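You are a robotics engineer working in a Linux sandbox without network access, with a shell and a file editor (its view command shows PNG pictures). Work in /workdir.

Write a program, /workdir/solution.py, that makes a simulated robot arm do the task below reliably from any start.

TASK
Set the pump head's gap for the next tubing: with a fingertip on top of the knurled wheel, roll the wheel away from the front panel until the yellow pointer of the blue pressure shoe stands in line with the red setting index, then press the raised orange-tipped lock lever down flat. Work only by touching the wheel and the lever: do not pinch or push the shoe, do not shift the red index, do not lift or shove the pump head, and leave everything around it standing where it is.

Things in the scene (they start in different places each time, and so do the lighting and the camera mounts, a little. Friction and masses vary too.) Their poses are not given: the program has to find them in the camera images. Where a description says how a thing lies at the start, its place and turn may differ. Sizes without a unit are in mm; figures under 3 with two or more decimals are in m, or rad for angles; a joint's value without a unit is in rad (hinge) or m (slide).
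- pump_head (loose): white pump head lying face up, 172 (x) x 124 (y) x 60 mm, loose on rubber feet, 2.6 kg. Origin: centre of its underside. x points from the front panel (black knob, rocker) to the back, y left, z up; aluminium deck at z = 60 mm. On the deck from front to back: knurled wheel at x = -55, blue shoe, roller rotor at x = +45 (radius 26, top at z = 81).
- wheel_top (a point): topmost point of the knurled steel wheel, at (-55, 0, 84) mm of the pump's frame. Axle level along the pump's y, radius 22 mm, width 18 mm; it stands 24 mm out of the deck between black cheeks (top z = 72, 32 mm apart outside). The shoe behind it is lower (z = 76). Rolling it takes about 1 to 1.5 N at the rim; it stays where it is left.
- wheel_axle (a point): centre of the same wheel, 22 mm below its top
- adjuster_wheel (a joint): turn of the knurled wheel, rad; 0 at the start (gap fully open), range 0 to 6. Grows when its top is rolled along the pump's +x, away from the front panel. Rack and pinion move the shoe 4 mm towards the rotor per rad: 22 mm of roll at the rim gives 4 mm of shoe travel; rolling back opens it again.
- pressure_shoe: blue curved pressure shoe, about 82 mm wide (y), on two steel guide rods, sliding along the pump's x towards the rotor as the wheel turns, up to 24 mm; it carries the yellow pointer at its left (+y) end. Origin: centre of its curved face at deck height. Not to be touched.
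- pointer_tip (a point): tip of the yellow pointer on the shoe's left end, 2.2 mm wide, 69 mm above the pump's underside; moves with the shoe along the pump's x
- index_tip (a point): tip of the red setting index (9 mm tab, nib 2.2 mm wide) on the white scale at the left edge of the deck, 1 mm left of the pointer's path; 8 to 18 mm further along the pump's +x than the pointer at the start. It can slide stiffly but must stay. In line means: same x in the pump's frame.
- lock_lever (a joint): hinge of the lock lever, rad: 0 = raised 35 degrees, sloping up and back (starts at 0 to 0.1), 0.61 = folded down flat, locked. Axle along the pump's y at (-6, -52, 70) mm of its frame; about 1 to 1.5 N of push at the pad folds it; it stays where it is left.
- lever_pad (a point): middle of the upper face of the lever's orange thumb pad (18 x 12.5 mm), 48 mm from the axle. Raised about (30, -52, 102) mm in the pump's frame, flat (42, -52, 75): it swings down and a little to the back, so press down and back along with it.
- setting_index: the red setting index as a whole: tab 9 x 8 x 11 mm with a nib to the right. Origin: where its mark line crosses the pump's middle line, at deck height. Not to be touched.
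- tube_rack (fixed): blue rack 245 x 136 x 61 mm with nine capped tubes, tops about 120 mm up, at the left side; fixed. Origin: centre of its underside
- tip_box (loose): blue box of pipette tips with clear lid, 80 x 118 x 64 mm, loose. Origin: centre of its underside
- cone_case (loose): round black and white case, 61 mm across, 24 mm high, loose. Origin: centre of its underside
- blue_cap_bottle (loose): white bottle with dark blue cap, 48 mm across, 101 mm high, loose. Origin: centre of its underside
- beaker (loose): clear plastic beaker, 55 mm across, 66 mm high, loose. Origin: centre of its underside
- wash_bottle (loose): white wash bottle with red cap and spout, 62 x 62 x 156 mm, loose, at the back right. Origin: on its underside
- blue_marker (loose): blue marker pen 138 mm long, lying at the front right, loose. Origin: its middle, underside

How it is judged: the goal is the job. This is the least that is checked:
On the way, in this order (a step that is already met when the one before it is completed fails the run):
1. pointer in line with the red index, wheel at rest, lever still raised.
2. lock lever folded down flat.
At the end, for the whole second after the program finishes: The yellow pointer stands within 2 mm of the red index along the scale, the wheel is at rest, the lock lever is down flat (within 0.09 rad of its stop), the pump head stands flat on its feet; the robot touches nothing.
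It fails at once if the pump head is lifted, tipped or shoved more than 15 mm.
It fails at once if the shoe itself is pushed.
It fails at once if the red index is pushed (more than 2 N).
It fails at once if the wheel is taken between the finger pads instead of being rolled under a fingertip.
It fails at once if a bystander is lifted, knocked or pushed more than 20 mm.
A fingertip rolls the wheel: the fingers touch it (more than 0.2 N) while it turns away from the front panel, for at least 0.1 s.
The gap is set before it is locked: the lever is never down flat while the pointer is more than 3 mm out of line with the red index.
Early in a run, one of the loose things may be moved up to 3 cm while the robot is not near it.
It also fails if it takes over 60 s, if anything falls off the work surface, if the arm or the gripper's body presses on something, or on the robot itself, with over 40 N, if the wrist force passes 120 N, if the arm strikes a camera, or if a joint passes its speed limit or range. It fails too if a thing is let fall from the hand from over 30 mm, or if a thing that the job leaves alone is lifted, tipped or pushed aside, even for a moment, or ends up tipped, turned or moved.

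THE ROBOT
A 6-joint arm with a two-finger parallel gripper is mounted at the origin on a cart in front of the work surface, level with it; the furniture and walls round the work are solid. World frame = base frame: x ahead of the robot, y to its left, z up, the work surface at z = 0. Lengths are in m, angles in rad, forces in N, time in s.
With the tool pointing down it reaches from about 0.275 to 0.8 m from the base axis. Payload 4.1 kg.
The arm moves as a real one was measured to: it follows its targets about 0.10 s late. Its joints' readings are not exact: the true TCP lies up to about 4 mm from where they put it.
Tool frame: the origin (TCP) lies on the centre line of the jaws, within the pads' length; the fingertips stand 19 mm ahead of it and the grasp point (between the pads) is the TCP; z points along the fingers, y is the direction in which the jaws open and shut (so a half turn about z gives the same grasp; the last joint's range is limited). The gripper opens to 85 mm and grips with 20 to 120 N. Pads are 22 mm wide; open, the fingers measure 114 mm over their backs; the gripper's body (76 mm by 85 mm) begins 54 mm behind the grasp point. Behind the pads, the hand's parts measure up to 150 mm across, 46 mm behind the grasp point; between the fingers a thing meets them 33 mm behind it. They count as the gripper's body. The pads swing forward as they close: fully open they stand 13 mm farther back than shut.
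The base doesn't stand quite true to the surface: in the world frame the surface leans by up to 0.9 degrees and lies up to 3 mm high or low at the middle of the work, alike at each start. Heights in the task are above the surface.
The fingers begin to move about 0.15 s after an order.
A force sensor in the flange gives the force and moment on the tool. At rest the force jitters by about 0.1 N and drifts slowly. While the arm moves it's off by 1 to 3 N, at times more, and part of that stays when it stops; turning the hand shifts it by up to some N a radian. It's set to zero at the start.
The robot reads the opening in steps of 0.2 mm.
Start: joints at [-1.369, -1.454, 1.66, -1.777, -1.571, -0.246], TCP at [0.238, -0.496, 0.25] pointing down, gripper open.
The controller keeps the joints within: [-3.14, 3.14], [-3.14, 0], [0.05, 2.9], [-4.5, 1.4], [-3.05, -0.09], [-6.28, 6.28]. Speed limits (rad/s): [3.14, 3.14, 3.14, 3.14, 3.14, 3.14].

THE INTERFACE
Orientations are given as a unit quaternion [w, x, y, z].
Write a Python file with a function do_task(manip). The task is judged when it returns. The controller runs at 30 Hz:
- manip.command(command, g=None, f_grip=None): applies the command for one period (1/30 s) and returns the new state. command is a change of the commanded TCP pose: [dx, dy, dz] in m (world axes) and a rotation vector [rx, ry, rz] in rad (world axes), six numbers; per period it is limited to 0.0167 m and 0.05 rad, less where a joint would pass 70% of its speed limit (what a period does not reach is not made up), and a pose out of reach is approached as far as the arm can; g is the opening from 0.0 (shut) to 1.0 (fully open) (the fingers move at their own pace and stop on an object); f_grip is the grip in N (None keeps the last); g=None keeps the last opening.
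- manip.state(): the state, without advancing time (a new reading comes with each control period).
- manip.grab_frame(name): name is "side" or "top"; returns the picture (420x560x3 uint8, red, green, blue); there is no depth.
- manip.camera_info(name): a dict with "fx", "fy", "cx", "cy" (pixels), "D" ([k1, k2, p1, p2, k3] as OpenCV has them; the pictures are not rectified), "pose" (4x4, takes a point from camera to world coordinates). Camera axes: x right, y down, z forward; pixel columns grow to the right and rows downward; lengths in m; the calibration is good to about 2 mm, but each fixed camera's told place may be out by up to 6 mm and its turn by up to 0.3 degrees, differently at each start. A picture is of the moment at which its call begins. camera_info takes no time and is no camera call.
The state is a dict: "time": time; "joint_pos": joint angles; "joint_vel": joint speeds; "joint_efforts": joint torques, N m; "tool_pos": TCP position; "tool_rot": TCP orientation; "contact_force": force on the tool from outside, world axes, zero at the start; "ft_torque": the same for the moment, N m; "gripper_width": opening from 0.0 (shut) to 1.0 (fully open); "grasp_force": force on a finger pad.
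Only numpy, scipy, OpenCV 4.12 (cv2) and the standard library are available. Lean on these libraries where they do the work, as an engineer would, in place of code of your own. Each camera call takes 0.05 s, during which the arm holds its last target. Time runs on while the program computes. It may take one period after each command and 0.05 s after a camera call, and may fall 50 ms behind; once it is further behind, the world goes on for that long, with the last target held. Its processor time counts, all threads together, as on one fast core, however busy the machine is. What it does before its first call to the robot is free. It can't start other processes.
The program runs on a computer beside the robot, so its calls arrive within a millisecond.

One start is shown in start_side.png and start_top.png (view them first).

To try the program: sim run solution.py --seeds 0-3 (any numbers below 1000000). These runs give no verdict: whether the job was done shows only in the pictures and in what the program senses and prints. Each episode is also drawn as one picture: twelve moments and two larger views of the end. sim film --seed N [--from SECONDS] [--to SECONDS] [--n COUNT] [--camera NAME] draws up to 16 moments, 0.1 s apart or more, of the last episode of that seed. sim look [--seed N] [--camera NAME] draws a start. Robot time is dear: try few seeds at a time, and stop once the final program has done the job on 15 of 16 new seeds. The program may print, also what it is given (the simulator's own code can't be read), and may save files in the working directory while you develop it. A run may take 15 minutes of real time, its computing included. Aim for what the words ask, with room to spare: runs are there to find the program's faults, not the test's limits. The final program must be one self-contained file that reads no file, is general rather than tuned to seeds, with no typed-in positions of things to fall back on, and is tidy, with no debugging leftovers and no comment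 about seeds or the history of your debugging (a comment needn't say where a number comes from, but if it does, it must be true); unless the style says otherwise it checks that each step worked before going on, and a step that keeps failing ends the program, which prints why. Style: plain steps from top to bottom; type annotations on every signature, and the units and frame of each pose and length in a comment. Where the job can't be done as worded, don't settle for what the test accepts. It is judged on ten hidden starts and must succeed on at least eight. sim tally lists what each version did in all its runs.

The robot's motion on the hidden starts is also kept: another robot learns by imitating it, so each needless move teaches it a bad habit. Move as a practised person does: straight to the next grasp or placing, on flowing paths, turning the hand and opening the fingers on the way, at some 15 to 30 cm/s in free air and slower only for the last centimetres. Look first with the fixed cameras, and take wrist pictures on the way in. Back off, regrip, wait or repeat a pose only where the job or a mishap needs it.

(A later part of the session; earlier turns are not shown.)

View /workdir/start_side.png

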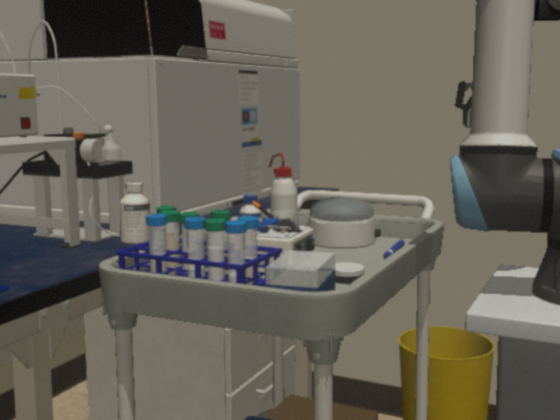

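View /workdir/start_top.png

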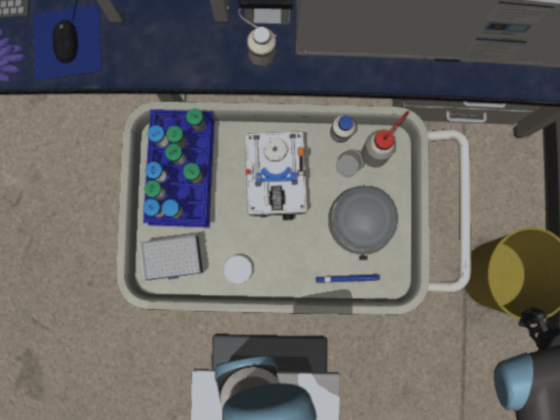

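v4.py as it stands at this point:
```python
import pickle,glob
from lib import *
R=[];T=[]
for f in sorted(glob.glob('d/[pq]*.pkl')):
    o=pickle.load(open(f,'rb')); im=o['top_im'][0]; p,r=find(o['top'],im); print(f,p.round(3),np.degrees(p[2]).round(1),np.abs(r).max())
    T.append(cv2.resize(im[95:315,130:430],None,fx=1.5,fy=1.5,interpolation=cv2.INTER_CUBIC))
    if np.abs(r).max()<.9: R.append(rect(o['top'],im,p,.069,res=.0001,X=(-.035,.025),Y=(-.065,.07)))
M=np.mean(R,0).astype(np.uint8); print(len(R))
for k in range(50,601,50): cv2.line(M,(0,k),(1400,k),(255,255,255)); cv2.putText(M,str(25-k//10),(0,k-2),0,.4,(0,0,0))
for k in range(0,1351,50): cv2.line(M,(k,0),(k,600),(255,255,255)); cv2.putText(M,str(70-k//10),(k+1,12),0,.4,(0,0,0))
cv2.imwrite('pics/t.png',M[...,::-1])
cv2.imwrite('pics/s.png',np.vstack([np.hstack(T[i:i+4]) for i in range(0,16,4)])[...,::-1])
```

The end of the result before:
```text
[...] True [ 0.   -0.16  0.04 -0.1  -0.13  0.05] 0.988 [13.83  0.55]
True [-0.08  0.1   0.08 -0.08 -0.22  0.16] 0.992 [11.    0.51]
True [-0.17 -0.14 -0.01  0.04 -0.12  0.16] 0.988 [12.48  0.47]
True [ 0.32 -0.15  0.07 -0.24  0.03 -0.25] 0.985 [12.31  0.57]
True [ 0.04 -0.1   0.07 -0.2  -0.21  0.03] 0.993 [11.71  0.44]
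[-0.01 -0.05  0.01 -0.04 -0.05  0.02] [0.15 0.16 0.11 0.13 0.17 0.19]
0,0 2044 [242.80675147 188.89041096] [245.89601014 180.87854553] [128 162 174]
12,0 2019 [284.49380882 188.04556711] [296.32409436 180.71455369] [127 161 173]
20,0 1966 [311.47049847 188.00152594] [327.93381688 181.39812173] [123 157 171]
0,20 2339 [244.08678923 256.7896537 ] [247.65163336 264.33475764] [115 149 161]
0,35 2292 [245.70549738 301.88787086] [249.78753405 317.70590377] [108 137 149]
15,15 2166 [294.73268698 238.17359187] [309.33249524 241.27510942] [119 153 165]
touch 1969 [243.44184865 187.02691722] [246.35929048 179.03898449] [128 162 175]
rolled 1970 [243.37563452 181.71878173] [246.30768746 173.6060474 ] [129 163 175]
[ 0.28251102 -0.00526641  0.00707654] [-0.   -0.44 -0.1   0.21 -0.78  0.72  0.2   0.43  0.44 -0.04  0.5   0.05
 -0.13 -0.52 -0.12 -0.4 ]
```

```bash
cd /workdir; cat > solution.py <<'E'
"""Set the pump head's gap by rolling its wheel under a fingertip, then fold the lock lever.

Lengths are in m, angles in rad, forces in N and times in s, unless a comment says mm.
Frames:
  world  the robot's base frame.
  pump   origin under the pump's middle; x away from the front panel, y left, z up.
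  shoe   the pump's axes, with the origin where the pointer's line meets the middle line.
  tool   origin at the TCP; z along the fingers, y along the jaws' travel.
"""

from dataclasses import dataclass
from typing import Any

import cv2
import numpy as np
from scipy.interpolate import CubicSpline
from scipy.spatial.transform import Rotation

Array = np.ndarray
Camera = dict[str, Any]

PERIOD = 1 / 30
UP = np.array([0.0, 0.0, 1.0])

# The pump head (m, pump frame).
AXLE = np.array([-0.055, 0.0, 0.062])
WHEEL_RADIUS = 0.022
ROLL_PER_TRAVEL = 22 / 4  # roll at the rim per travel of the shoe
POINTER_OPEN_X = -0.010  # the pointer with the gap fully open
POINTER_Z = 0.069
HINGE = np.array([-0.006, -0.052, 0.070])
PAD_END = np.array([0.057, 0.0, 0.005])  # far end of the thumb pad from the hinge, lever flat
PAD_FLAT_Z = 0.075
LEVER_RAISED = 0.61  # rad above flat

# The hand (m, tool frame).
FINGERTIP = np.array([0.0, -0.004, 0.019])  # middle of the left finger's end, jaws shut
TIP_HALF_LENGTH = 0.011  # along tool x
WRIST_CAP = np.array([0.0, 0.0, -0.2825])  # middle of the pale blue cap on the tool's axis
LEAN_BACK = np.radians(18)  # keeps the wrist out of the top camera's view of the shoe
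LEAN_LEFT = np.radians(6)  # puts one fingertip lower than the other
# Direction of the fingertip's end face, from its rear edge to its leading edge (pump frame).
TIP_FACE = np.array([np.cos(LEAN_BACK), 0.0, np.sin(LEAN_BACK)])

# Rolling. A stroke's progress is counted in m of rim, 0 with the tip's middle on the wheel.
STROKE_ARC = np.radians(36)  # the contact stays within this of the wheel's top
STROKE_FIRST = -TIP_HALF_LENGTH - WHEEL_RADIUS * (STROKE_ARC - LEAN_BACK)
STROKE_LAST = TIP_HALF_LENGTH + WHEEL_RADIUS * (STROKE_ARC + LEAN_BACK)
PRESS_DEPTH = 0.0008  # m, how far inside the rim the arm is aimed
CONTACT_STIFFNESS = 25e3  # N/m
GAP_TOLERANCE = 0.0005  # m, pointer to index
MAX_STROKES = 8

TOUCH_FORCE = 1.0
SEATED_FORCE = 5.0
FORCE_LIMIT = 35.0
FEEL_SPEED = 0.012  # m/s


class StepFailed(Exception):
    """A step did not work; the message says why."""


@dataclass
class Frame:
    """A level frame: origin in m (world) and turn about the world's z in rad."""

    origin: Array
    yaw: float

    @property
    def rotation(self) -> Rotation:
        return Rotation.from_euler("z", self.yaw)

    def to_world(self, point: Array) -> Array:
        """Points in this frame (m) -> world (m)."""
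        return self.origin + point @ self.rotation.as_matrix().T

    def to_local(self, point: Array) -> Array:
        """Points in the world (m) -> this frame (m)."""
        return (point - self.origin) @ self.rotation.as_matrix()


# ---------------------------------------------------------------- seeing


def project(camera: Camera, points: Array) -> Array:
    """World points (m, any leading shape) -> pixels."""
    local = (points - camera["pose"][:3, 3]) @ camera["pose"][:3, :3]
    x, y = local[..., 0] / local[..., 2], local[..., 1] / local[..., 2]
    k1, k2, p1, p2, k3 = camera["D"]
    r2 = x * x + y * y
    radial = 1 + r2 * (k1 + r2 * (k2 + r2 * k3))
    u = x * radial + 2 * p1 * x * y + p2 * (r2 + 2 * x * x)
    v = y * radial + 2 * p2 * x * y + p1 * (r2 + 2 * y * y)
    return np.stack([camera["fx"] * u + camera["cx"], camera["fy"] * v + camera["cy"]], -1)


def grid(half_x: float, half_y: float, step: float) -> tuple[Array, Array]:
    """x and y (m) of a grid centred on 0; x grows with the column and y with the row."""
    nx, ny = round(half_x / step), round(half_y / step)
    return np.meshgrid(np.arange(-nx, nx + 1) * step, np.arange(-ny, ny + 1) * step)


def sample(camera: Camera, image: Array, frame: Frame, x: Array, y: Array, z: float) -> Array:
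    """The picture's colours at the points x, y, z (m, in `frame`)."""
    pixels = project(camera, frame.to_world(np.stack([x, y, np.full_like(x, z)], -1)))
    return cv2.remap(image.astype(np.float32), pixels.astype(np.float32), None, cv2.INTER_LINEAR)


def excess(colours: Array, channel: int, over: int) -> Array:
    """How far one colour channel exceeds another, 0 to 1, much the same in light and shade."""
    return np.clip((colours[..., channel] - colours[..., over]) / (colours[..., channel] + 10), 0, 1)


def draw_shoe(half_x: float, half_y: float, step: float, yaw: float) -> Array:
    """The shoe's blue as seen from above, turned by `yaw`, on grid(half_x, half_y, step)."""
    fine = 4
    u, v = grid(half_x, half_y, step / fine)
    x = 1000 * (u * np.cos(yaw) + v * np.sin(yaw))  # mm, shoe frame
    y = 1000 * (v * np.cos(yaw) - u * np.sin(yaw))
    radius, angle = np.hypot(31.9 - x, y), np.arctan2(np.abs(y), 31.9 - x)
    bow = (radius > 28.0) & (radius < 38.1) & (angle < np.radians(59.5))
    bar = (x > -10.5) & (x < -2.2) & (np.abs(y) < 41.5)
    bearings = (x > -10.5) & (x < 7.2) & (np.abs(y) > 30.6) & (np.abs(y) < 41.5)
    pointer = (np.abs(x) < 1.6) & (y > 30)
    blue = ((bow | bar | bearings) & ~pointer).astype(np.float32)
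    return cv2.GaussianBlur(blue, (0, 0), 0.0016 * fine / step)[::fine, ::fine].copy()


SEARCH_STEP = 0.003  # m per pixel
SEARCH_HALF = 0.048  # m, half the side of a search template
SEARCH_TEMPLATES = {
    yaw: draw_shoe(SEARCH_HALF, SEARCH_HALF, SEARCH_STEP, yaw)
    for yaw in np.radians(np.arange(-180, 180, 10))
}
FIT_TEMPLATE = draw_shoe(0.024, 0.050, 0.001, 0.0)
WORKSPACE = Frame(np.array([0.54, 0.0, 0.0]), 0.0)  # middle of the arm's reach ahead
WORKSPACE_HALF = 0.27  # m


def find_shoe(camera: Camera, image: Array, near: Frame, reach: float, turn: float) -> Frame:
    """The shoe frame, sought within `reach` (m) and `turn` (rad) of the frame `near`."""
    x, y = grid(reach + SEARCH_HALF, reach + SEARCH_HALF, SEARCH_STEP)
    blue = excess(sample(camera, image, near, x, y, POINTER_Z), 2, 0)
    matches = []
    for yaw, template in SEARCH_TEMPLATES.items():
        if abs(yaw) <= turn:
            _, score, _, corner = cv2.minMaxLoc(cv2.matchTemplate(blue, template, cv2.TM_CCOEFF_NORMED))
            matches.append((score, yaw, corner))
    _, yaw, (col, row) = max(matches)
    centre = np.array([x[row, col] + SEARCH_HALF, y[row, col] + SEARCH_HALF, 0.0])
    shoe = Frame(near.to_world(centre), near.yaw + yaw)

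    # Align the outline to a fraction of a pixel, on a 1 mm grid with a 10 mm margin.
    blue = excess(sample(camera, image, shoe, *grid(0.034, 0.060, 0.001), POINTER_Z), 2, 0)
    stop = (cv2.TERM_CRITERIA_COUNT | cv2.TERM_CRITERIA_EPS, 30, 1e-5)
    try:
        score, warp = cv2.findTransformECC(
            FIT_TEMPLATE, blue, np.float32([[1, 0, 10], [0, 1, 10]]), cv2.MOTION_EUCLIDEAN, stop, None, 1
        )
    except cv2.error as error:
        raise StepFailed("the blue shoe is not in view") from error
    if score < 0.85:
        raise StepFailed(f"the blue shoe is not clearly in view (match {score:.2f})")
    shift = (warp @ [24, 50, 1] - [34, 60]) / 1000  # m, shoe frame
    return Frame(shoe.to_world(np.append(shift, 0.0)), shoe.yaw + np.arctan2(warp[1, 0], warp[0, 0]))


def measure_gap(camera: Camera, image: Array, shoe: Frame) -> float:
    """How far the red index lies ahead of the pointer (m, along the pump's x)."""
    x, y = grid(0.028, 0.004, 0.0005)
    red = excess(sample(camera, image, shoe, x, y + 0.055, POINTER_Z), 0, 1).mean(axis=0)
    if red.max() < 0.25:
        raise StepFailed("the red index is not in view")
    return float(np.average(x[0], weights=np.clip(red - 0.3 * red.max(), 0, None)))


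def measure_hand_offset(camera: Camera, image: Array, cap: Array) -> Array:
    """Where the camera sees the wrist cap, less where the joints put it (`cap`); m, world."""
    x, y = grid(0.066, 0.066, 0.001)
    colours = sample(camera, image, Frame(cap, 0.0), x, y, 0.0)
    tint = excess(colours, 1, 0)
    green, blue = colours[..., 1], colours[..., 2]
    mask = (tint > 0.5 * np.median(tint[np.hypot(x, y) < 0.02])) & (blue > 0.9 * green) & (blue < 1.3 * green)
    mask = cv2.morphologyEx(mask.astype(np.uint8), cv2.MORPH_OPEN, np.ones((7, 7), np.uint8))
    _, labels = cv2.connectedComponents(mask)
    disc = labels == labels[labels.shape[0] // 2, labels.shape[1] // 2]
    offset = np.array([x[disc].mean(), y[disc].mean(), 0.0])
    if not 3500 < disc.sum() < 6500 or np.linalg.norm(offset) > 0.022:  # area in mm^2
        raise StepFailed("the wrist cap is not seen where it should be")
    return offset


def pump_frame(open_shoe: Frame) -> Frame:
    """The pump frame, from the shoe frame with the gap fully open."""
    return Frame(open_shoe.to_world(np.array([-POINTER_OPEN_X, 0.0, 0.0])), open_shoe.yaw)


# ---------------------------------------------------------------- moving


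def ease(duration: float) -> Array:
    """One value per control period, rising smoothly from 0 to 1."""
    u = np.linspace(0, 1, max(round(duration / PERIOD), 2) + 1)[1:]
    return u * u * (3 - 2 * u)


def hand_rotation(pump: Frame) -> Rotation:
    """The tool's working orientation (world): pads lengthwise along the pump's x, leaning."""
    return pump.rotation * Rotation.from_euler("YX", [-LEAN_BACK, np.pi - LEAN_LEFT])


class Hand:
    """The shut gripper, steered by its fingertip. Positions are in m, world."""

    def __init__(self, manip: Any) -> None:
        self.manip = manip
        self.state = manip.state()
        self.rotation = Rotation.from_quat(self.state["tool_rot"], scalar_first=True)
        self.target = self.locate(FINGERTIP)
        self.velocity = np.zeros(3)

    def locate(self, point: Array) -> Array:
        """Where the joints put a point of the tool frame."""
        rotation = Rotation.from_quat(self.state["tool_rot"], scalar_first=True)
        return self.state["tool_pos"] + rotation.apply(point)

    @property
    def pressure(self) -> float:
        """Force on the fingertip (N); the pad reading is the mean of the two fingers."""
        return 2 * self.state["grasp_force"]

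    def step(self, target: Array, rotation: Rotation | None = None) -> None:
        """Aim the fingertip at `target` for one period."""
        rotation = self.rotation if rotation is None else rotation
        shift = target - rotation.apply(FINGERTIP) - self.target + self.rotation.apply(FINGERTIP)
        turn = (rotation * self.rotation.inv()).as_rotvec()
        self.state = self.manip.command(np.concatenate([shift, turn]), g=0.0)
        self.velocity = (target - self.target) / PERIOD
        self.target, self.rotation = target, rotation

    def work(self, target: Array) -> None:
        """A step in or near contact, with the wrist force watched."""
        self.step(target)
        if np.linalg.norm(self.state["contact_force"]) > FORCE_LIMIT:
            raise StepFailed("the hand is pressing too hard on something")

    def glide(self, points: list[Array], speed: float, end_velocity: Array, rotation: Rotation) -> None:
        """Flow through `points` at a mean `speed` (m/s), turning to `rotation` on the way."""
        knots = np.array([self.target, *points])
        lengths = np.linalg.norm(np.diff(knots, axis=0), axis=1)
        count = max(round(lengths.sum() / speed / PERIOD), 6)
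        shares = np.append(0, np.cumsum(np.sqrt(lengths))) / np.sqrt(lengths).sum()
        path = CubicSpline(shares * count * PERIOD, knots, bc_type=((1, self.velocity), (1, end_velocity)))
        start = self.rotation
        turn = (rotation * start.inv()).as_rotvec()
        for i, share in enumerate(ease(count * PERIOD), 1):
            self.step(path(i * PERIOD), Rotation.from_rotvec(share * turn) * start)


# ---------------------------------------------------------------- rolling the wheel


class Wheel:
    """Rolls the wheel under the fingertip, refining the axle's place from the touch.

    In a stroke the tip's leading edge rides up the rim, its end face runs over the
    wheel, and its rear edge rides on over the top.
    """

    def __init__(self, hand: Hand, pump: Frame) -> None:
        self.hand, self.pump = hand, pump
        self.axle = AXLE.copy()  # m, pump frame
        self.covariance = np.diag([0.002, 0.0, 0.005]) ** 2  # of the axle, m^2
        self.progress = STROKE_FIRST

    def tip_at(self, progress: float, clearance: float) -> Array:
        """The fingertip (m, world) at a stroke's `progress`, `clearance` (m) off the rim."""
        along = np.clip(progress, -TIP_HALF_LENGTH, TIP_HALF_LENGTH)
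        angle = (progress - along) / WHEEL_RADIUS - LEAN_BACK
        normal = np.array([np.sin(angle), 0.0, np.cos(angle)])
        return self.pump.to_world(self.axle + (WHEEL_RADIUS + clearance) * normal + along * TIP_FACE)

    def feel(self) -> None:
        """Kalman update of the axle: while it is pressed, the fingertip lies on the rim."""
        tip = (self.pump.to_local(self.hand.locate(FINGERTIP)) - self.axle) * [1, 0, 1]
        spoke = tip - np.clip(tip @ TIP_FACE, -TIP_HALF_LENGTH, TIP_HALF_LENGTH) * TIP_FACE
        normal = spoke / np.linalg.norm(spoke)
        error = spoke @ normal - WHEEL_RADIUS + self.hand.pressure / CONTACT_STIFFNESS
        if self.hand.pressure > TOUCH_FORCE or error < 0:
            self.covariance += np.diag([0.0001, 0.0, 0.0001]) ** 2
            gain = self.covariance @ normal / (normal @ self.covariance @ normal + 0.00015**2)
            self.axle += gain * error
            self.covariance -= np.outer(gain, normal @ self.covariance)

    def land(self) -> None:
        """Lower the fingertip until it meets the wheel for the first time."""
        lowest = self.tip_at(self.progress, 0.0)[2] - 0.012
        while self.hand.pressure < TOUCH_FORCE:
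            if self.hand.target[2] < lowest:
                raise StepFailed("the fingertip did not meet the wheel")
            self.hand.work(self.hand.target - FEEL_SPEED * PERIOD * UP)
        self.feel()

    def roll(self, length: float) -> None:
        """Press on the wheel and roll `length` (m of rim; positive closes the gap)."""
        for _ in range(30):
            self.hand.work(self.tip_at(self.progress, -PRESS_DEPTH))
            if self.hand.pressure > 3 * TOUCH_FORCE:
                break
            if abs(self.hand.state["joint_vel"]).max() < 0.01:
                self.feel()
        else:
            raise StepFailed("the fingertip finds no hold on the wheel")
        start = self.progress
        for share in ease(0.3 + abs(length) / 0.06):
            self.feel()
            self.progress = start + share * length
            self.hand.work(self.tip_at(self.progress, -PRESS_DEPTH))
        for _ in range(3):  # the arm trails its target
            self.hand.work(self.hand.target)

    def hop(self, progress: float) -> None:
        """Lift off and set down again at another `progress`, leaving the wheel as it is."""
        start, shares = self.progress, ease(0.7)
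        for i, share in enumerate(shares, 1):
            self.progress = start + share * (progress - start)
            self.hand.work(self.tip_at(self.progress, 0.006 * np.sin(np.pi * i / len(shares))))


def stroke_length(gap: float) -> float:
    """The next stroke (m of rim), when `gap` (m) is closed in the fewest equal strokes."""
    roll = gap * ROLL_PER_TRAVEL
    return roll / np.ceil(abs(roll) / (STROKE_LAST - STROKE_FIRST))


def stroke_start(length: float) -> float:
    """The progress (m of rim) at which a stroke of `length` starts so as to be centred."""
    return (STROKE_FIRST + STROKE_LAST - length) / 2


# ---------------------------------------------------------------- the job


def set_gap(manip: Any, camera: Camera, wheel: Wheel, shoe: Frame, gap: float) -> Frame:
    """Stroke the wheel until the camera shows the pointer in line; returns the shoe frame."""
    for _ in range(MAX_STROKES):
        length = stroke_length(gap)
        if not STROKE_FIRST - 0.002 < wheel.progress + length < STROKE_LAST + 0.002:
            wheel.hop(stroke_start(length))
        wheel.roll(length)
        image = manip.grab_frame("top")
        shoe = find_shoe(camera, image, shoe, 0.015, 0.0)
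        gap = measure_gap(camera, image, shoe)
        print(f"rolled {1000 * length:.1f} mm; pointer {1000 * gap:.1f} mm short of the index")
        if abs(gap) < GAP_TOLERANCE:
            return shoe
    raise StepFailed(f"the pointer is not in line after {MAX_STROKES} strokes")


def tip_on_lever(pump: Frame, angle: float) -> Array:
    """The fingertip (m, world) on the far end of the pad, the lever `angle` above flat."""
    return pump.to_world(HINGE + Rotation.from_euler("y", -angle).apply(PAD_END))


def fold_lever(hand: Hand, wheel: Wheel) -> None:
    """Swing over from the wheel and follow the thumb pad down until the lever meets its stop."""
    pump = Frame(wheel.pump.origin + (wheel.axle - AXLE) @ UP * UP, wheel.pump.yaw)
    radius = np.linalg.norm(PAD_END)
    angle = LEVER_RAISED + 0.12
    above = tip_on_lever(pump, angle)
    down = tip_on_lever(pump, angle - 0.01) - above
    lifted = hand.target + 0.016 * UP
    over = 0.3 * hand.target + 0.7 * above
    over[2] = above[2] + 0.010
    hand.glide([lifted, over, above], 0.12, 0.05 * down / np.linalg.norm(down), hand.rotation)

    while hand.pressure < SEATED_FORCE:
        if angle < -0.06:
            raise StepFailed("the fingertip missed the lever")
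        speed = np.interp(angle, [0.12, 0.3], [FEEL_SPEED, 0.05])
        angle -= speed * PERIOD / radius
        hand.work(tip_on_lever(pump, angle))
    rear_edge = pump.to_local(hand.locate(FINGERTIP)) - TIP_HALF_LENGTH * TIP_FACE
    print(f"lever stopped {1000 * (rear_edge[2] - PAD_FLAT_Z):.1f} mm above flat")
    if abs(rear_edge[2] - PAD_FLAT_Z) > 0.003:
        raise StepFailed("the lever did not stop where it lies flat")


def withdraw(hand: Hand) -> None:
    """Lift the fingertip clear, back along the fingers."""
    hand.velocity = np.zeros(3)
    hand.glide([hand.target - 0.06 * hand.rotation.apply(UP)], 0.11, np.zeros(3), hand.rotation)


def do_task(manip: Any) -> None:
    camera = manip.camera_info("top")
    hand = Hand(manip)
    try:
        # 1. Find the pump and swing in above its wheel, shutting the fingers on the way.
        image = manip.grab_frame("top")
        shoe = find_shoe(camera, image, WORKSPACE, WORKSPACE_HALF, np.pi)
        pump = pump_frame(shoe)
        start = stroke_start(stroke_length(measure_gap(camera, image, shoe)))
        above = Wheel(hand, pump).tip_at(start, 0.0) + 0.045 * UP
        via = 0.15 * hand.target + 0.85 * above
        via[2] = above[2] + 0.05
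        hand.glide([via, above], 0.22, -0.06 * UP, hand_rotation(pump))

        # 2. Look again: the pump may have moved, and the wrist shows the camera's error.
        image = manip.grab_frame("top")
        shoe = find_shoe(camera, image, shoe, 0.045, np.radians(35))
        gap = measure_gap(camera, image, shoe)
        pump = pump_frame(shoe)
        pump.origin -= measure_hand_offset(camera, image, hand.locate(WRIST_CAP))

        # 3. Set the fingertip on the wheel and roll the pointer up to the index.
        wheel = Wheel(hand, pump)
        wheel.progress = stroke_start(stroke_length(gap))
        hand.glide([wheel.tip_at(wheel.progress, 0.0) + 0.010 * UP], 0.055, -FEEL_SPEED * UP, hand_rotation(pump))
        wheel.land()
        shoe = set_gap(manip, camera, wheel, shoe, gap)

        # 4. Lock it.
        fold_lever(hand, wheel)
    except StepFailed as reason:
        print(f"Stopped: {reason}")
    withdraw(hand)
E
cat > mk.sh <<'E'
cat solution.py > dbg.py
cat >> dbg.py <<'X'

import pickle
_task=do_task
class Spy:
    def __init__(s,m): s.m=m; s.log=[]; s.pics=[]; s.ev=[]
    def state(s): return s.m.state()
    def camera_info(s,n): return s.m.camera_info(n)
    def command(s,c,**k):
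        r=s.m.command(c,**k); w=WH[-1] if WH else None
        s.log.append((c,r,w and (w.axle.copy(),w.progress))); return r
    def grab_frame(s,n):
        st=s.m.state(); i=s.m.grab_frame(n); s.pics.append((n,st,i)); return i
WH=[]
_wi=Wheel.__init__
def _i(self,*a): _wi(self,*a); WH.append(self)
Wheel.__init__=_i
def do_task(m):
    s=Spy(m); _task(s)
    for i in range(10): m.command(np.zeros(6))
    s.grab_frame('top'); s.grab_frame('side')
    cams={n:m.camera_info(n) for n in('top','side')}
    key=f"{cams['top']['pose'][0,3]*1e6:.0f}"
    w=WH[-1]; print(key,'axle err',((w.axle-AXLE)*1000).round(1),'pump',w.pump.origin.round(4),np.degrees(w.pump.yaw).round(1),'shift',((w.pump.origin-WH[0].pump.origin)*1000).round(1))
    pickle.dump((cams,(w.pump.origin,w.pump.yaw),s.pics,s.log),open(f'/workdir/d/r{key}.pkl','wb'))
X
E
sh mk.sh; python3 - <<'E'
import pickle,glob,time,numpy as np
import solution as S
for f in sorted(glob.glob('d/[pq]*.pkl')):
    o=pickle.load(open(f,'rb')); im=o['top_im'][0]; t=time.process_time()
    s=S.find_shoe(o['top'],im,S.WORKSPACE,S.WORKSPACE_HALF,np.pi); t1=time.process_time()
    s2=S.find_shoe(o['top'],im,s,.045,.61); t2=time.process_time()
    print(s.origin.round(4),np.degrees(s.yaw).round(2),round(S.measure_gap(o['top'],im,s)*1e3,2),round(S.measure_gap(o['top'],im,s2)*1e3,2),round(t1-t,3),round(t2-t1,3))
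cams,pose,pics,log=pickle.load(open('d/e1.pkl','rb'))
for tag,s,t,sd in pics[1:]:
    print(tag,S.measure_hand_offset(cams['top'],t,s['tool_pos']+S.Rotation.from_quat(s['tool_rot'],scalar_first=True).apply(S.WRIST_CAP))*1000)
R=S.hand_rotation(S.Frame(np.zeros(3),0)); print(R.as_matrix().round(2),R.apply(S.FINGERTIP-[0,0,.019]))
E
```

```text
Traceback (most recent call last):
  File "/workdir/solution.py", line 159, in find_shoe
    score, warp = cv2.findTransformECC(
                  ~~~~~~~~~~~~~~~~~~~~^
cv2.error: OpenCV(4.12.0) /io/opencv/modules/video/src/ecc.cpp:574: error: (-7:Iterations do not converge) NaN encountered. in function 'findTransformECC'


The above exception was the direct cause of the following exception:

Traceback (most recent call last):
  File "<stdin>", line 5, in <module>
  File "/workdir/solution.py", line 163, in find_shoe
    raise StepFailed("the blue shoe is not in view") from error
solution.StepFailed: the blue shoe is not in view
```

```bash
cd /workdir; python3 - <<'E'
s=open('solution.py').read()
s=s.replace('''exceeds another, 0 to 1, much the same in light and shade."""
    return np.clip((colours[..., channel] - colours[..., over]) / (colours[..., channel] + 10), 0, 1)''','''exceeds another, -1 to 1, much the same in light and shade."""
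    a, b = colours[..., channel], colours[..., over]
    return (a - b) / (np.maximum(a, b) + 10)''')
s=s.replace("0.060, 0.001), POINTER_Z), 2, 0)","0.060, 0.001), POINTER_Z), 2, 0).clip(0)")
open('solution.py','w').write(s)
E
cat > off.py <<'E'
import pickle,glob,time,numpy as np
import solution as S
for f in sorted(glob.glob('d/[pq]*.pkl')):
    o=pickle.load(open(f,'rb')); im=o['top_im'][0]; t=time.process_time()
    s=S.find_shoe(o['top'],im,S.WORKSPACE,S.WORKSPACE_HALF,np.pi); t1=time.process_time()
    s2=S.find_shoe(o['top'],im,s,.045,.61); t2=time.process_time()
    print(s.origin.round(4),np.degrees(s.yaw).round(2),round(S.measure_gap(o['top'],im,s)*1e3,2),round(S.measure_gap(o['top'],im,s2)*1e3,2),round(t1-t,3),round(t2-t1,3))
cams,pose,pics,log=pickle.load(open('d/e1.pkl','rb'))
for tag,s,t,sd in pics[1:]:
    print(tag,S.measure_hand_offset(cams['top'],t,s['tool_pos']+S.Rotation.from_quat(s['tool_rot'],scalar_first=True).apply(S.WRIST_CAP))*1000)
R=S.hand_rotation(S.Frame(np.zeros(3),0)); print(R.as_matrix().round(2),R.apply(S.FINGERTIP-[0,0,.019]))
E
python3 off.py
```

```text
[0.5467 0.0365 0.    ] -0.14 16.87 16.85 0.061 0.024
[0.5213 0.0042 0.    ] 19.46 14.42 14.42 0.044 0.023
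[ 0.5582 -0.0073  0.    ] 5.95 10.89 10.89 0.05 0.024
[0.5207 0.0212 0.    ] 8.9 9.49 9.49 0.048 0.025
[ 0.5128 -0.0344  0.    ] 2.08 17.6 17.59 0.043 0.023
[ 0.4995 -0.0288  0.    ] 6.16 15.15 15.16 0.046 0.024
[ 0.5346 -0.0132  0.    ] -7.78 13.26 13.25 0.042 0.023
[0.5536 0.0436 0.    ] -4.03 8.02 8.01 0.043 0.024
[ 0.522  -0.0225  0.    ] 12.53 16.42 16.43 0.045 0.024
[0.5378 0.0066 0.    ] 8.68 13.43 13.42 0.044 0.024
[0.5363 0.018  0.    ] 0.68 12.71 12.7 0.044 0.023
[ 0.4731 -0.0273  0.    ] 15.88 13.89 13.88 0.042 0.023
[0.5107 0.0056 0.    ] -5.07 11.06 11.06 0.042 0.023
[ 0.5527 -0.024   0.    ] 5.85 12.54 12.53 0.043 0.023
[ 0.505  -0.0111  0.    ] 6.97 12.37 12.36 0.043 0.023
[0.508  0.0259 0.    ] 1.92 11.78 11.77 0.042 0.023
0,0 [-5.73679635  7.19082808  0.        ]
12,0 [-4.77616468  6.92524377  0.        ]
20,0 [-4.0663199   5.72171651  0.        ]
0,20 [-4.52660172  7.36755339  0.        ]
0,35 [-5.3645461   7.76751251  0.        ]
15,15 [-5.01536926  7.69101796  0.        ]
touch [-5.78785901  7.11292428  0.        ]
rolled [-5.7318667   7.14332389  0.        ]
[[ 0.95 -0.03  0.31]
 [ 0.   -0.99 -0.1 ]
 [ 0.31  0.1  -0.95]] [ 0.0001292   0.00397809 -0.00039765]
```

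```bash
cd /workdir; sh mk.sh; sim run dbg.py --seeds 0-1
cat > plot.py <<'E'
import pickle,sys,glob,os,numpy as np,cv2
import solution as S
from solution import Rotation as Rot
fs=sorted(glob.glob('d/r*.pkl'),key=os.path.getmtime)[-int(sys.argv[1]):]
rows=[]
for f in fs:
    cams,(o,yaw),pics,log=pickle.load(open(f,'rb')); P=S.Frame(o,yaw)
    t=np.array([l[1]['time'] for l in log]); tip=np.array([P.to_local(l[1]['tool_pos']+Rot.from_quat(l[1]['tool_rot'],scalar_first=True).apply(S.FINGERTIP)) for l in log])*1000
    F=np.array([2*l[1]['grasp_force'] for l in log]); W=np.array([np.linalg.norm(l[1]['contact_force']) for l in log])
    ax=np.array([(l[2][0]-S.AXLE)*1000 for l in log]); v=np.r_[0,np.linalg.norm(np.diff(tip,axis=0),axis=1)/np.diff(t)]
    im=np.full((330,1800,3),255,np.uint8)
    for k in range(0,31,5): cv2.line(im,(0,310-k*10),(1150,310-k*10),(220,220,220)); cv2.putText(im,str(k),(0,310-k*10),0,.4,(0,0,0))
    for k in range(19): cv2.putText(im,str(k),(k*65,325),0,.4,(0,0,0))
    for y,c in((F,(0,0,255)),(W,(255,150,0)),(ax[:,0]+20,(0,160,0)),(ax[:,2]+20,(160,0,160)),(v/12,(120,120,120))):
        cv2.polylines(im,[np.c_[t*65,310-y*10].astype(np.int32)],False,c,1,cv2.LINE_AA)
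    xy=np.c_[1200+(tip[:,0]+100)*3.6,320-(tip[:,2]-65)*3.6].astype(np.int32)
    for a,b,ff in zip(xy[:-1],xy[1:],F[1:]):
        if a[0]>1150: cv2.line(im,tuple(map(int,a)),tuple(map(int,b)),(0,0,255) if ff>.5 else (0,0,0),1,cv2.LINE_AA)
    cv2.putText(im,f,(500,15),0,.5,(0,0,0)); rows.append(im)
cv2.imwrite('pics/t.png',np.vstack(rows))
E
python3 plot.py 2
```

View /workdir/pics/t.png

```text
seed 0: ran (11.2 s)
  peaks (forces smoothed over 0.04 s; joint_speed as a share of its limit): {'wrist_N': 17.65, 'joint_speed': 0.25}
  printed:
    rolled 30.0 mm; pointer 5.8 mm short of the index
    rolled 31.8 mm; pointer -0.3 mm short of the index
    lever stopped -0.6 mm above flat
    375881 axle err [-2.1  0.   3.4] pump [ 0.5651 -0.0079  0.    ] 6.0 shift [-3.1 -1.6  0. ]
seed 1: ran (6.83 s)
  peaks (forces smoothed over 0.04 s; joint_speed as a share of its limit): {'wrist_N': 33.61, 'joint_speed': 0.27}
  printed:
    Stopped: the hand is pressing too hard on something
    375621 axle err [2.4 0.  3.6] pump [0.5614 0.0303 0.    ] -0.2 shift [ 4.7 -6.2  0. ]
seed 0 drawn, picture: /workdir/pics/film_19_0.png
seed 1 drawn, picture: /workdir/pics/film_19_1.png
2 run
```

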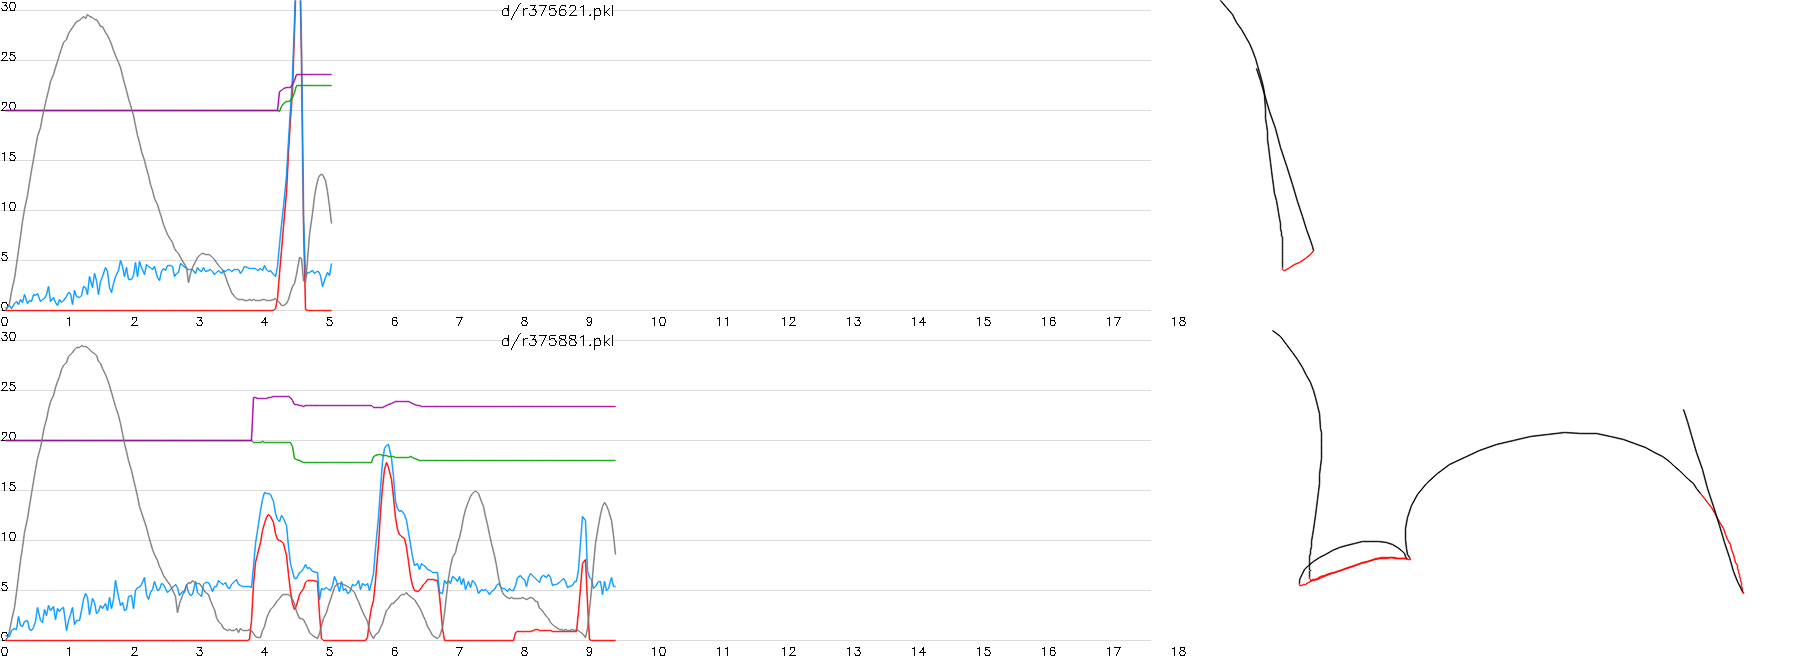

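```bash
cd /workdir; cat > det.py <<'E'
import pickle,sys,numpy as np
import solution as S
from solution import Rotation as Rot
np.set_printoptions(suppress=True,linewidth=200,precision=2,floatmode='fixed')
cams,(o,yaw),pics,log=pickle.load(open(f'd/r{sys.argv[1]}.pkl','rb')); P=S.Frame(o,yaw)
s0=pics[0][1]; p=s0['tool_pos'].copy(); R=Rot.from_quat(s0['tool_rot'],scalar_first=True); f0=None
for c,s,w in log:
    p=p+c[:3]; R=Rot.from_rotvec(c[3:])*R
    if float(sys.argv[2])<s['time']<float(sys.argv[3]):
        if f0 is None:f0=s['contact_force']
        tip=P.to_local(s['tool_pos']+Rot.from_quat(s['tool_rot'],scalar_first=True).apply(S.FINGERTIP))
        print(round(s['time'],2),(P.to_local(p+R.apply(S.FINGERTIP))-S.AXLE)*1e3,(tip-S.AXLE)*1e3,'%.1f'%(2*s['grasp_force']),P.rotation.inv().apply(s['contact_force']-f0),(w[0]-S.AXLE)[::2]*1e3,'%.1f'%(w[1]*1e3),'%.3f'%s['gripper_width'])
E
python3 det.py 375621 4.0 4.7; echo;  python3 det.py 375881 3.7 6.8
```

```text
4.03 [-22.05   0.00  18.90] [-22.06   0.00  19.98] 0.0 [0.00 0.00 0.00] [0.00 0.00] -16.3 0.000
4.07 [-22.05   0.00  18.50] [-22.07  -0.00  19.57] 0.0 [0.48 0.46 0.19] [0.00 0.00] -16.3 0.000
4.1 [-22.05   0.00  18.10] [-22.07  -0.00  19.17] 0.0 [-0.09  0.19 -0.46] [0.00 0.00] -16.3 0.000
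4.13 [-22.05   0.00  17.70] [-22.06  -0.02  18.78] 0.0 [ 0.37 -0.05 -0.21] [0.00 0.00] -16.3 0.000
4.17 [-22.05   0.00  17.30] [-22.04  -0.00  18.40] 0.0 [-0.05  0.04 -0.16] [0.00 0.00] -16.3 0.000
4.2 [-22.05   0.00  16.90] [-22.05   0.01  17.98] 0.0 [ 0.18 -0.39  0.02] [0.00 0.00] -16.3 0.000
4.23 [-22.05   0.00  16.50] [-22.09  -0.01  17.54] 0.1 [ 0.37 -0.63  0.03] [0.00 0.00] -16.3 0.000
4.27 [-22.05   0.00  16.10] [-22.06  -0.00  17.17] 1.2 [-0.07 -0.19  1.43] [0.00 0.00] -16.3 0.000
4.3 [-21.80   0.00  16.44] [-21.96  -0.05  16.90] 3.6 [-1.18  0.36  4.03] [-0.16  1.82] -16.3 -0.000
4.33 [-21.20   0.00  16.67] [-21.84  -0.00  16.78] 6.0 [-2.70  0.54  5.99] [0.33 1.99] -16.2 -0.000
4.37 [-20.51   0.00  17.02] [-21.66   0.02  16.76] 8.4 [-5.39  0.52  6.93] [0.70 2.14] -15.8 -0.000
4.4 [-19.80   0.00  17.39] [-21.40   0.04  16.80] 11.8 [-9.49  0.79  7.61] [0.88 2.21] -15.2 -0.000
4.43 [-19.07   0.00  17.77] [-21.00   0.01  16.94] 15.7 [-11.96   0.83  10.32] [0.89 2.21] -14.3 -0.000
4.47 [-18.12   0.00  18.25] [-20.40   0.03  17.28] 19.2 [-13.93   1.25  12.95] [0.92 2.27] -13.3 -0.000
4.5 [-16.72   0.00  18.97] [-19.59  -0.01  17.80] 21.9 [-14.86   1.48  16.39] [1.22 2.53] -12.0 -0.000
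4.53 [-14.90   0.00  19.84] [-18.68  -0.01  18.32] 28.0 [-19.83   1.48  19.49] [1.74 2.96] -10.6 -0.000
4.57 [-12.71   0.00  20.92] [-17.44  -0.05  19.04] 34.4 [-22.42   2.25  25.69] [2.44 3.55] -9.0 -0.000
4.6 [-12.92   0.07  21.56] [-15.68  -0.08  20.14] 36.0 [-20.51   2.37  29.70] [2.44 3.55] -9.0 -0.000
4.63 [-13.50   0.27  23.36] [-14.03  -0.06  21.38] 25.2 [-11.24   2.18  21.97] [2.44 3.55] -9.0 -0.000
4.67 [-14.41   0.58  26.16] [-13.34   0.05  22.36] 8.8 [-3.58 -0.51  7.17] [2.44 3.55] -9.0 -0.000

3.73 [-14.49   0.00  23.22] [-14.48   0.01  24.31] 0.0 [0.00 0.00 0.00] [0.00 0.00] -8.1 0.000
3.77 [-14.49   0.00  22.82] [-14.47  -0.02  23.92] 0.0 [-0.10 -0.19  0.29] [0.00 0.00] -8.1 0.000
3.8 [-14.49   0.00  22.42] [-14.46  -0.01  23.53] 0.0 [-0.00 -0.32  0.36] [0.00 0.00] -8.1 0.000
3.83 [-14.49   0.00  22.02] [-14.47  -0.03  23.11] 0.0 [-0.04 -0.51  0.58] [0.00 0.00] -8.1 0.000
3.87 [-14.49   0.00  21.62] [-14.45  -0.02  22.73] 1.9 [-0.13 -0.21  2.14] [0.00 0.00] -8.1 0.000
3.9 [-14.47   0.00  21.96] [-14.34  -0.04  22.49] 5.6 [-1.44  0.14  5.38] [-0.22  4.30] -8.1 -0.000
3.93 [-14.31   0.00  21.94] [-14.27  -0.07  22.36] 7.7 [-3.20  1.12  7.04] [-0.22  4.23] -7.9 -0.000
3.97 [-13.89   0.00  22.02] [-14.18  -0.05  22.39] 8.5 [-4.25  1.22  7.90] [-0.20  4.18] -7.5 -0.000
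4.0 [-13.22   0.00  22.23] [-14.09  -0.02  22.33] 9.8 [-6.02  1.85  8.73] [-0.20  4.17] -6.8 -0.000
4.03 [-12.33   0.00  22.50] [-13.74  -0.04  22.46] 10.9 [-6.44  2.06 10.15] [-0.20  4.15] -5.9 -0.000
4.07 [-11.24   0.00  22.87] [-13.22  -0.01  22.60] 11.6 [-6.33  2.18 11.32] [-0.20  4.16] -4.7 -0.000
4.1 [-9.99  0.00 23.29] [-12.42  -0.04  22.93] 12.3 [-6.33  1.99 11.15] [-0.20  4.17] -3.4 -0.000
4.13 [-8.60  0.00 23.79] [-11.44  -0.04  23.29] 12.6 [-5.99  1.10 11.64] [-0.22  4.22] -1.9 -0.000
4.17 [-7.08  0.00 24.34] [-10.30  -0.06  23.74] 12.4 [-6.19  2.12 11.28] [-0.23  4.27] -0.3 0.000
4.2 [-5.47  0.00 24.92] [-9.01 -0.06 24.15] 11.7 [-5.31  2.27 11.10] [-0.25  4.32] 1.4 0.000
4.23 [-3.77  0.00 25.49] [-7.62 -0.03 24.62] 10.6 [-4.89  1.54  9.82] [-0.26  4.34] 3.2 0.000
4.27 [-2.01  0.00 26.05] [-6.11 -0.05 25.15] 10.1 [-4.66  1.49  9.17] [-0.25  4.33] 5.0 0.000
4.3 [-0.23  0.00 26.63] [-4.53 -0.04 25.66] 9.9 [-4.63  1.85  8.82] [-0.26  4.34] 6.9 0.000
4.33 [ 1.55  0.00 27.21] [-2.86 -0.02 26.21] 9.9 [-5.55  2.18  8.59] [-0.26  4.34] 8.8 0.000
4.37 [ 3.30  0.00 27.78] [-1.13 -0.02 26.77] 9.7 [-5.57  2.17  7.98] [-0.26  4.34] 10.6 0.000
4.4 [ 4.97  0.00 28.28] [ 0.62 -0.01 27.32] 8.5 [-4.96  2.12  7.65] [-0.26  4.33] 12.4 0.000
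4.43 [ 6.59  0.00 28.59] [ 2.34  0.00 27.85] 6.6 [-3.49  1.94  6.04] [-0.24  4.30] 14.1 0.000
4.47 [ 8.15  0.00 28.73] [ 4.02 -0.01 28.30] 4.8 [-2.38  1.50  4.20] [-0.22  4.24] 15.7 0.000
4.5 [ 9.14  0.00 28.57] [ 5.60  0.01 28.57] 3.6 [-1.68  0.76  3.69] [-0.66  3.99] 17.2 0.000
4.53 [ 9.21  0.00 28.14] [ 7.05  0.01 28.74] 3.0 [-1.18  1.16  3.05] [-1.87  3.55] 18.5 0.000
4.57 [10.19  0.00 28.04] [ 8.19 -0.02 28.74] 3.5 [-0.98  0.82  3.58] [-1.98  3.51] 19.7 0.000
4.6 [11.03  0.00 27.93] [ 9.03 -0.01 28.60] 4.6 [-1.17  1.17  4.75] [-2.04  3.49] 20.6 0.000
4.63 [11.56  0.00 27.78] [ 9.87 -0.01 28.49] 4.9 [-1.14  1.26  5.11] [-2.17  3.44] 21.3 0.000
4.67 [11.87  0.00 27.67] [10.68 -0.03 28.47] 5.2 [-1.40 -0.09  4.96] [-2.28  3.39] 21.8 -0.000
4.7 [12.04  0.00 27.65] [11.33 -0.05 28.36] 5.8 [-1.11  0.80  6.28] [-2.25  3.40] 21.9 -0.000
4.73 [12.04  0.00 27.65] [11.84 -0.07 28.34] 6.0 [-0.49  0.62  6.47] [-2.25  3.40] 21.9 -0.000
4.77 [12.04  0.00 27.65] [12.15 -0.11 28.28] 6.0 [-0.85  0.57  6.11] [-2.25  3.40] 21.9 -0.000
4.8 [12.04  0.00 27.65] [12.33 -0.06 28.26] 6.0 [-0.47  0.90  5.99] [-2.25  3.40] 21.9 -0.000
4.88 [12.14  0.00 29.36] [12.45 -0.08 28.26] 5.8 [-0.53  0.77  5.73] [-2.25  3.40] 21.7 -0.000
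4.92 [11.67  0.00 30.32] [12.34 -0.05 28.49] 2.6 [0.93 0.43 2.36] [-2.25  3.40] 21.1 -0.000
4.95 [10.76  0.00 31.27] [12.14 -0.06 29.04] 0.2 [ 0.35  0.04 -0.28] [-2.25  3.40] 20.2 0.000
4.98 [ 9.43  0.00 32.15] [11.67 -0.03 29.76] 0.0 [ 0.48 -0.23 -0.22] [-2.25  3.40] 19.0 0.000
5.02 [ 7.71  0.00 32.88] [10.97 -0.05 30.63] 0.0 [ 0.33 -0.46 -0.23] [-2.25  3.40] 17.5 0.000
5.05 [ 5.63  0.00 33.37] [ 9.86 -0.02 31.44] 0.0 [ 0.42 -0.38  0.10] [-2.25  3.40] 15.8 0.000
5.08 [ 3.27  0.00 33.55] [ 8.46 -0.01 32.23] 0.0 [ 0.65 -0.32 -0.16] [-2.25  3.40] 13.9 0.000
5.12 [ 0.73  0.00 33.36] [ 6.70 -0.06 32.87] 0.0 [-0.11 -0.17  0.10] [-2.25  3.40] 11.9 0.000
5.15 [-1.59  0.00 32.90] [ 4.61 -0.04 33.16] 0.0 [-0.91 -0.51 -0.28] [-2.25  3.40] 9.7 0.000
5.18 [-3.71  0.00 32.35] [ 2.38 -0.02 33.23] 0.0 [-0.16 -1.21  0.18] [-2.25  3.40] 7.6 0.000
5.22 [-5.81  0.00 31.67] [ 0.11 -0.04 33.03] 0.0 [ 0.73 -0.97  0.91] [-2.25  3.40] 5.4 0.000
5.25 [-7.85  0.00 30.87] [-2.12 -0.05 32.60] 0.0 [-0.03 -1.54  0.54] [-2.25  3.40] 3.2 0.000
5.28 [-9.79  0.00 29.96] [-4.27 -0.02 32.04] 0.0 [ 0.73 -0.63 -0.02] [-2.25  3.40] 1.0 0.000
5.32 [-11.59   0.00  28.97] [-6.32 -0.06 31.34] 0.0 [ 0.63 -0.22 -0.75] [-2.25  3.40] -1.0 0.000
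5.35 [-13.23   0.00  27.90] [-8.30 -0.04 30.53] 0.0 [0.39 0.23 1.14] [-2.25  3.40] -2.9 0.000
5.38 [-14.66   0.00  26.80] [-10.18  -0.03  29.60] 0.0 [0.33 0.35 0.68] [-2.25  3.40] -4.6 0.000
5.42 [-15.86   0.00  25.67] [-11.90  -0.03  28.60] 0.0 [-0.14  0.11 -0.29] [-2.25  3.40] -6.1 0.000
5.45 [-16.78   0.00  24.55] [-13.45  -0.03  27.54] 0.0 [-0.19 -0.41  0.75] [-2.25  3.40] -7.3 0.000
5.48 [-17.40   0.00  23.47] [-14.76   0.00  26.46] 0.0 [-0.10 -0.51  0.29] [-2.25  3.40] -8.2 0.000
5.52 [-17.69   0.00  22.46] [-15.84  -0.02  25.35] 0.0 [-0.53 -0.84  0.80] [-2.25  3.40] -8.8 0.000
5.55 [-17.61   0.00  21.55] [-16.64  -0.02  24.27] 0.0 [ 0.04 -0.04  1.10] [-2.25  3.40] -9.0 0.000
5.58 [-17.36   0.00  20.79] [-17.11  -0.02  23.23] 0.0 [-0.39 -0.19  0.48] [-2.25  3.40] -9.0 0.000
5.62 [-17.36   0.00  20.79] [-17.30  -0.03  22.33] 0.0 [-0.34  0.19  0.58] [-2.25  3.40] -9.0 0.000
5.65 [-17.36   0.00  20.79] [-17.37  -0.04  21.60] 0.2 [-0.45  0.04  0.50] [-2.25  3.40] -9.0 0.000
5.68 [-17.36   0.00  20.79] [-17.35  -0.01  21.23] 2.0 [ 0.20 -0.13  2.70] [-2.25  3.40] -9.0 -0.000
5.72 [-17.36   0.00  20.79] [-17.29  -0.05  21.08] 3.3 [-0.57  0.12  3.35] [-2.25  3.40] -9.0 -0.000
5.75 [-16.57   0.00  20.71] [-17.23  -0.04  21.04] 3.9 [-1.29  0.06  4.03] [-1.60  3.28] -8.8 -0.000
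5.78 [-16.06   0.00  20.80] [-17.03   0.01  21.04] 6.0 [-3.53  0.22  5.34] [-1.51  3.24] -8.4 -0.000
5.82 [-15.40   0.00  21.00] [-16.72  -0.05  21.00] 9.6 [-5.88  1.13  7.80] [-1.49  3.23] -7.7 -0.000
5.85 [-14.52   0.00  21.28] [-16.23  -0.06  21.11] 12.8 [-7.61  1.63 10.36] [-1.49  3.23] -6.8 -0.000
5.88 [-13.47   0.00  21.66] [-15.60  -0.08  21.32] 15.3 [-8.68  1.83 13.36] [-1.51  3.26] -5.7 -0.000
5.92 [-12.25   0.00  22.13] [-14.75  -0.07  21.68] 17.0 [-8.93  2.24 14.97] [-1.54  3.32] -4.4 -0.000
5.95 [-10.89   0.00  22.69] [-13.67  -0.09  22.17] 17.8 [-8.48  2.77 15.83] [-1.57  3.42] -2.9 -0.000
5.98 [-9.41  0.00 23.31] [-12.50  -0.10  22.67] 17.3 [-8.34  3.52 16.08] [-1.62  3.55] -1.3 -0.000
6.02 [-7.82  0.00 23.95] [-11.18  -0.10  23.26] 16.1 [-7.62  3.79 14.73] [-1.65  3.66] 0.4 -0.000
6.05 [-6.15  0.00 24.61] [-9.82 -0.05 23.76] 14.2 [-6.71  3.07 13.15] [-1.69  3.77] 2.2 0.000
6.08 [-4.39  0.00 25.23] [-8.34 -0.05 24.29] 12.2 [-5.64  3.46 10.53] [-1.70  3.81] 4.1 0.000
6.12 [-2.59  0.00 25.82] [-6.81 -0.05 24.86] 11.1 [-5.53  2.74  9.69] [-1.71  3.82] 6.0 0.000
6.15 [-0.78  0.00 26.42] [-5.17  0.01 25.40] 10.5 [-5.09  2.48  9.77] [-1.71  3.83] 7.9 0.000
6.18 [ 1.02  0.00 27.01] [-3.45 -0.00 26.01] 10.3 [-5.20  2.18  9.86] [-1.71  3.83] 9.8 0.000
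6.22 [ 2.76  0.00 27.59] [-1.71 -0.02 26.55] 10.2 [-5.09  1.01  9.44] [-1.72  3.85] 11.6 0.000
6.25 [ 4.44  0.00 28.01] [ 0.08 -0.04 27.17] 9.2 [-5.04  1.92  8.48] [-1.72  3.85] 13.4 0.000
6.28 [ 6.07  0.00 28.28] [ 1.80  0.01 27.65] 7.8 [-4.53  1.92  7.08] [-1.72  3.85] 15.1 0.000
6.32 [ 7.63  0.00 28.35] [ 3.50 -0.02 28.07] 6.3 [-3.46  1.32  6.52] [-1.70  3.78] 16.7 0.000
6.35 [ 8.98  0.00 28.26] [ 5.14 -0.01 28.34] 5.4 [-2.39  1.45  5.95] [-1.76  3.66] 18.2 0.000
6.38 [10.11  0.00 28.07] [ 6.73 -0.01 28.54] 5.0 [-1.81  1.05  5.18] [-1.89  3.53] 19.5 0.000
6.42 [11.10  0.00 27.90] [ 8.16 -0.00 28.59] 4.9 [-2.22  1.33  4.73] [-1.98  3.46] 20.6 0.000
6.45 [11.92  0.00 27.73] [ 9.44 -0.01 28.52] 5.0 [-1.33  1.43  5.22] [-2.03  3.42] 21.6 0.000
6.48 [12.52  0.00 27.58] [10.57 -0.03 28.45] 5.2 [-1.59  0.43  5.67] [-2.08  3.39] 22.2 0.000
6.52 [12.92  0.00 27.49] [11.50 -0.06 28.31] 5.6 [-1.39  0.37  5.75] [-2.09  3.38] 22.7 -0.000
6.55 [13.05  0.00 27.45] [12.28 -0.09 28.29] 5.8 [-1.02  0.48  6.10] [-2.10  3.37] 22.8 -0.000
6.58 [13.05  0.00 27.45] [12.81 -0.09 28.17] 6.0 [-0.40  0.93  6.46] [-2.10  3.37] 22.8 -0.000
6.62 [13.05  0.00 27.45] [13.16 -0.09 28.11] 6.1 [-0.25  1.33  6.49] [-2.10  3.37] 22.8 -0.000
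6.65 [13.05  0.00 27.45] [13.34 -0.09 28.09] 6.1 [-0.21  0.93  6.24] [-2.10  3.37] 22.8 -0.000
6.73 [12.88  0.11 28.06] [13.47 -0.07 28.07] 6.0 [0.06 1.00 6.43] [-2.10  3.37] 22.8 -0.000
6.77 [12.49  0.37 29.74] [13.38 -0.01 28.16] 4.5 [0.84 0.39 4.07] [-2.10  3.37] 22.8 -0.000
```

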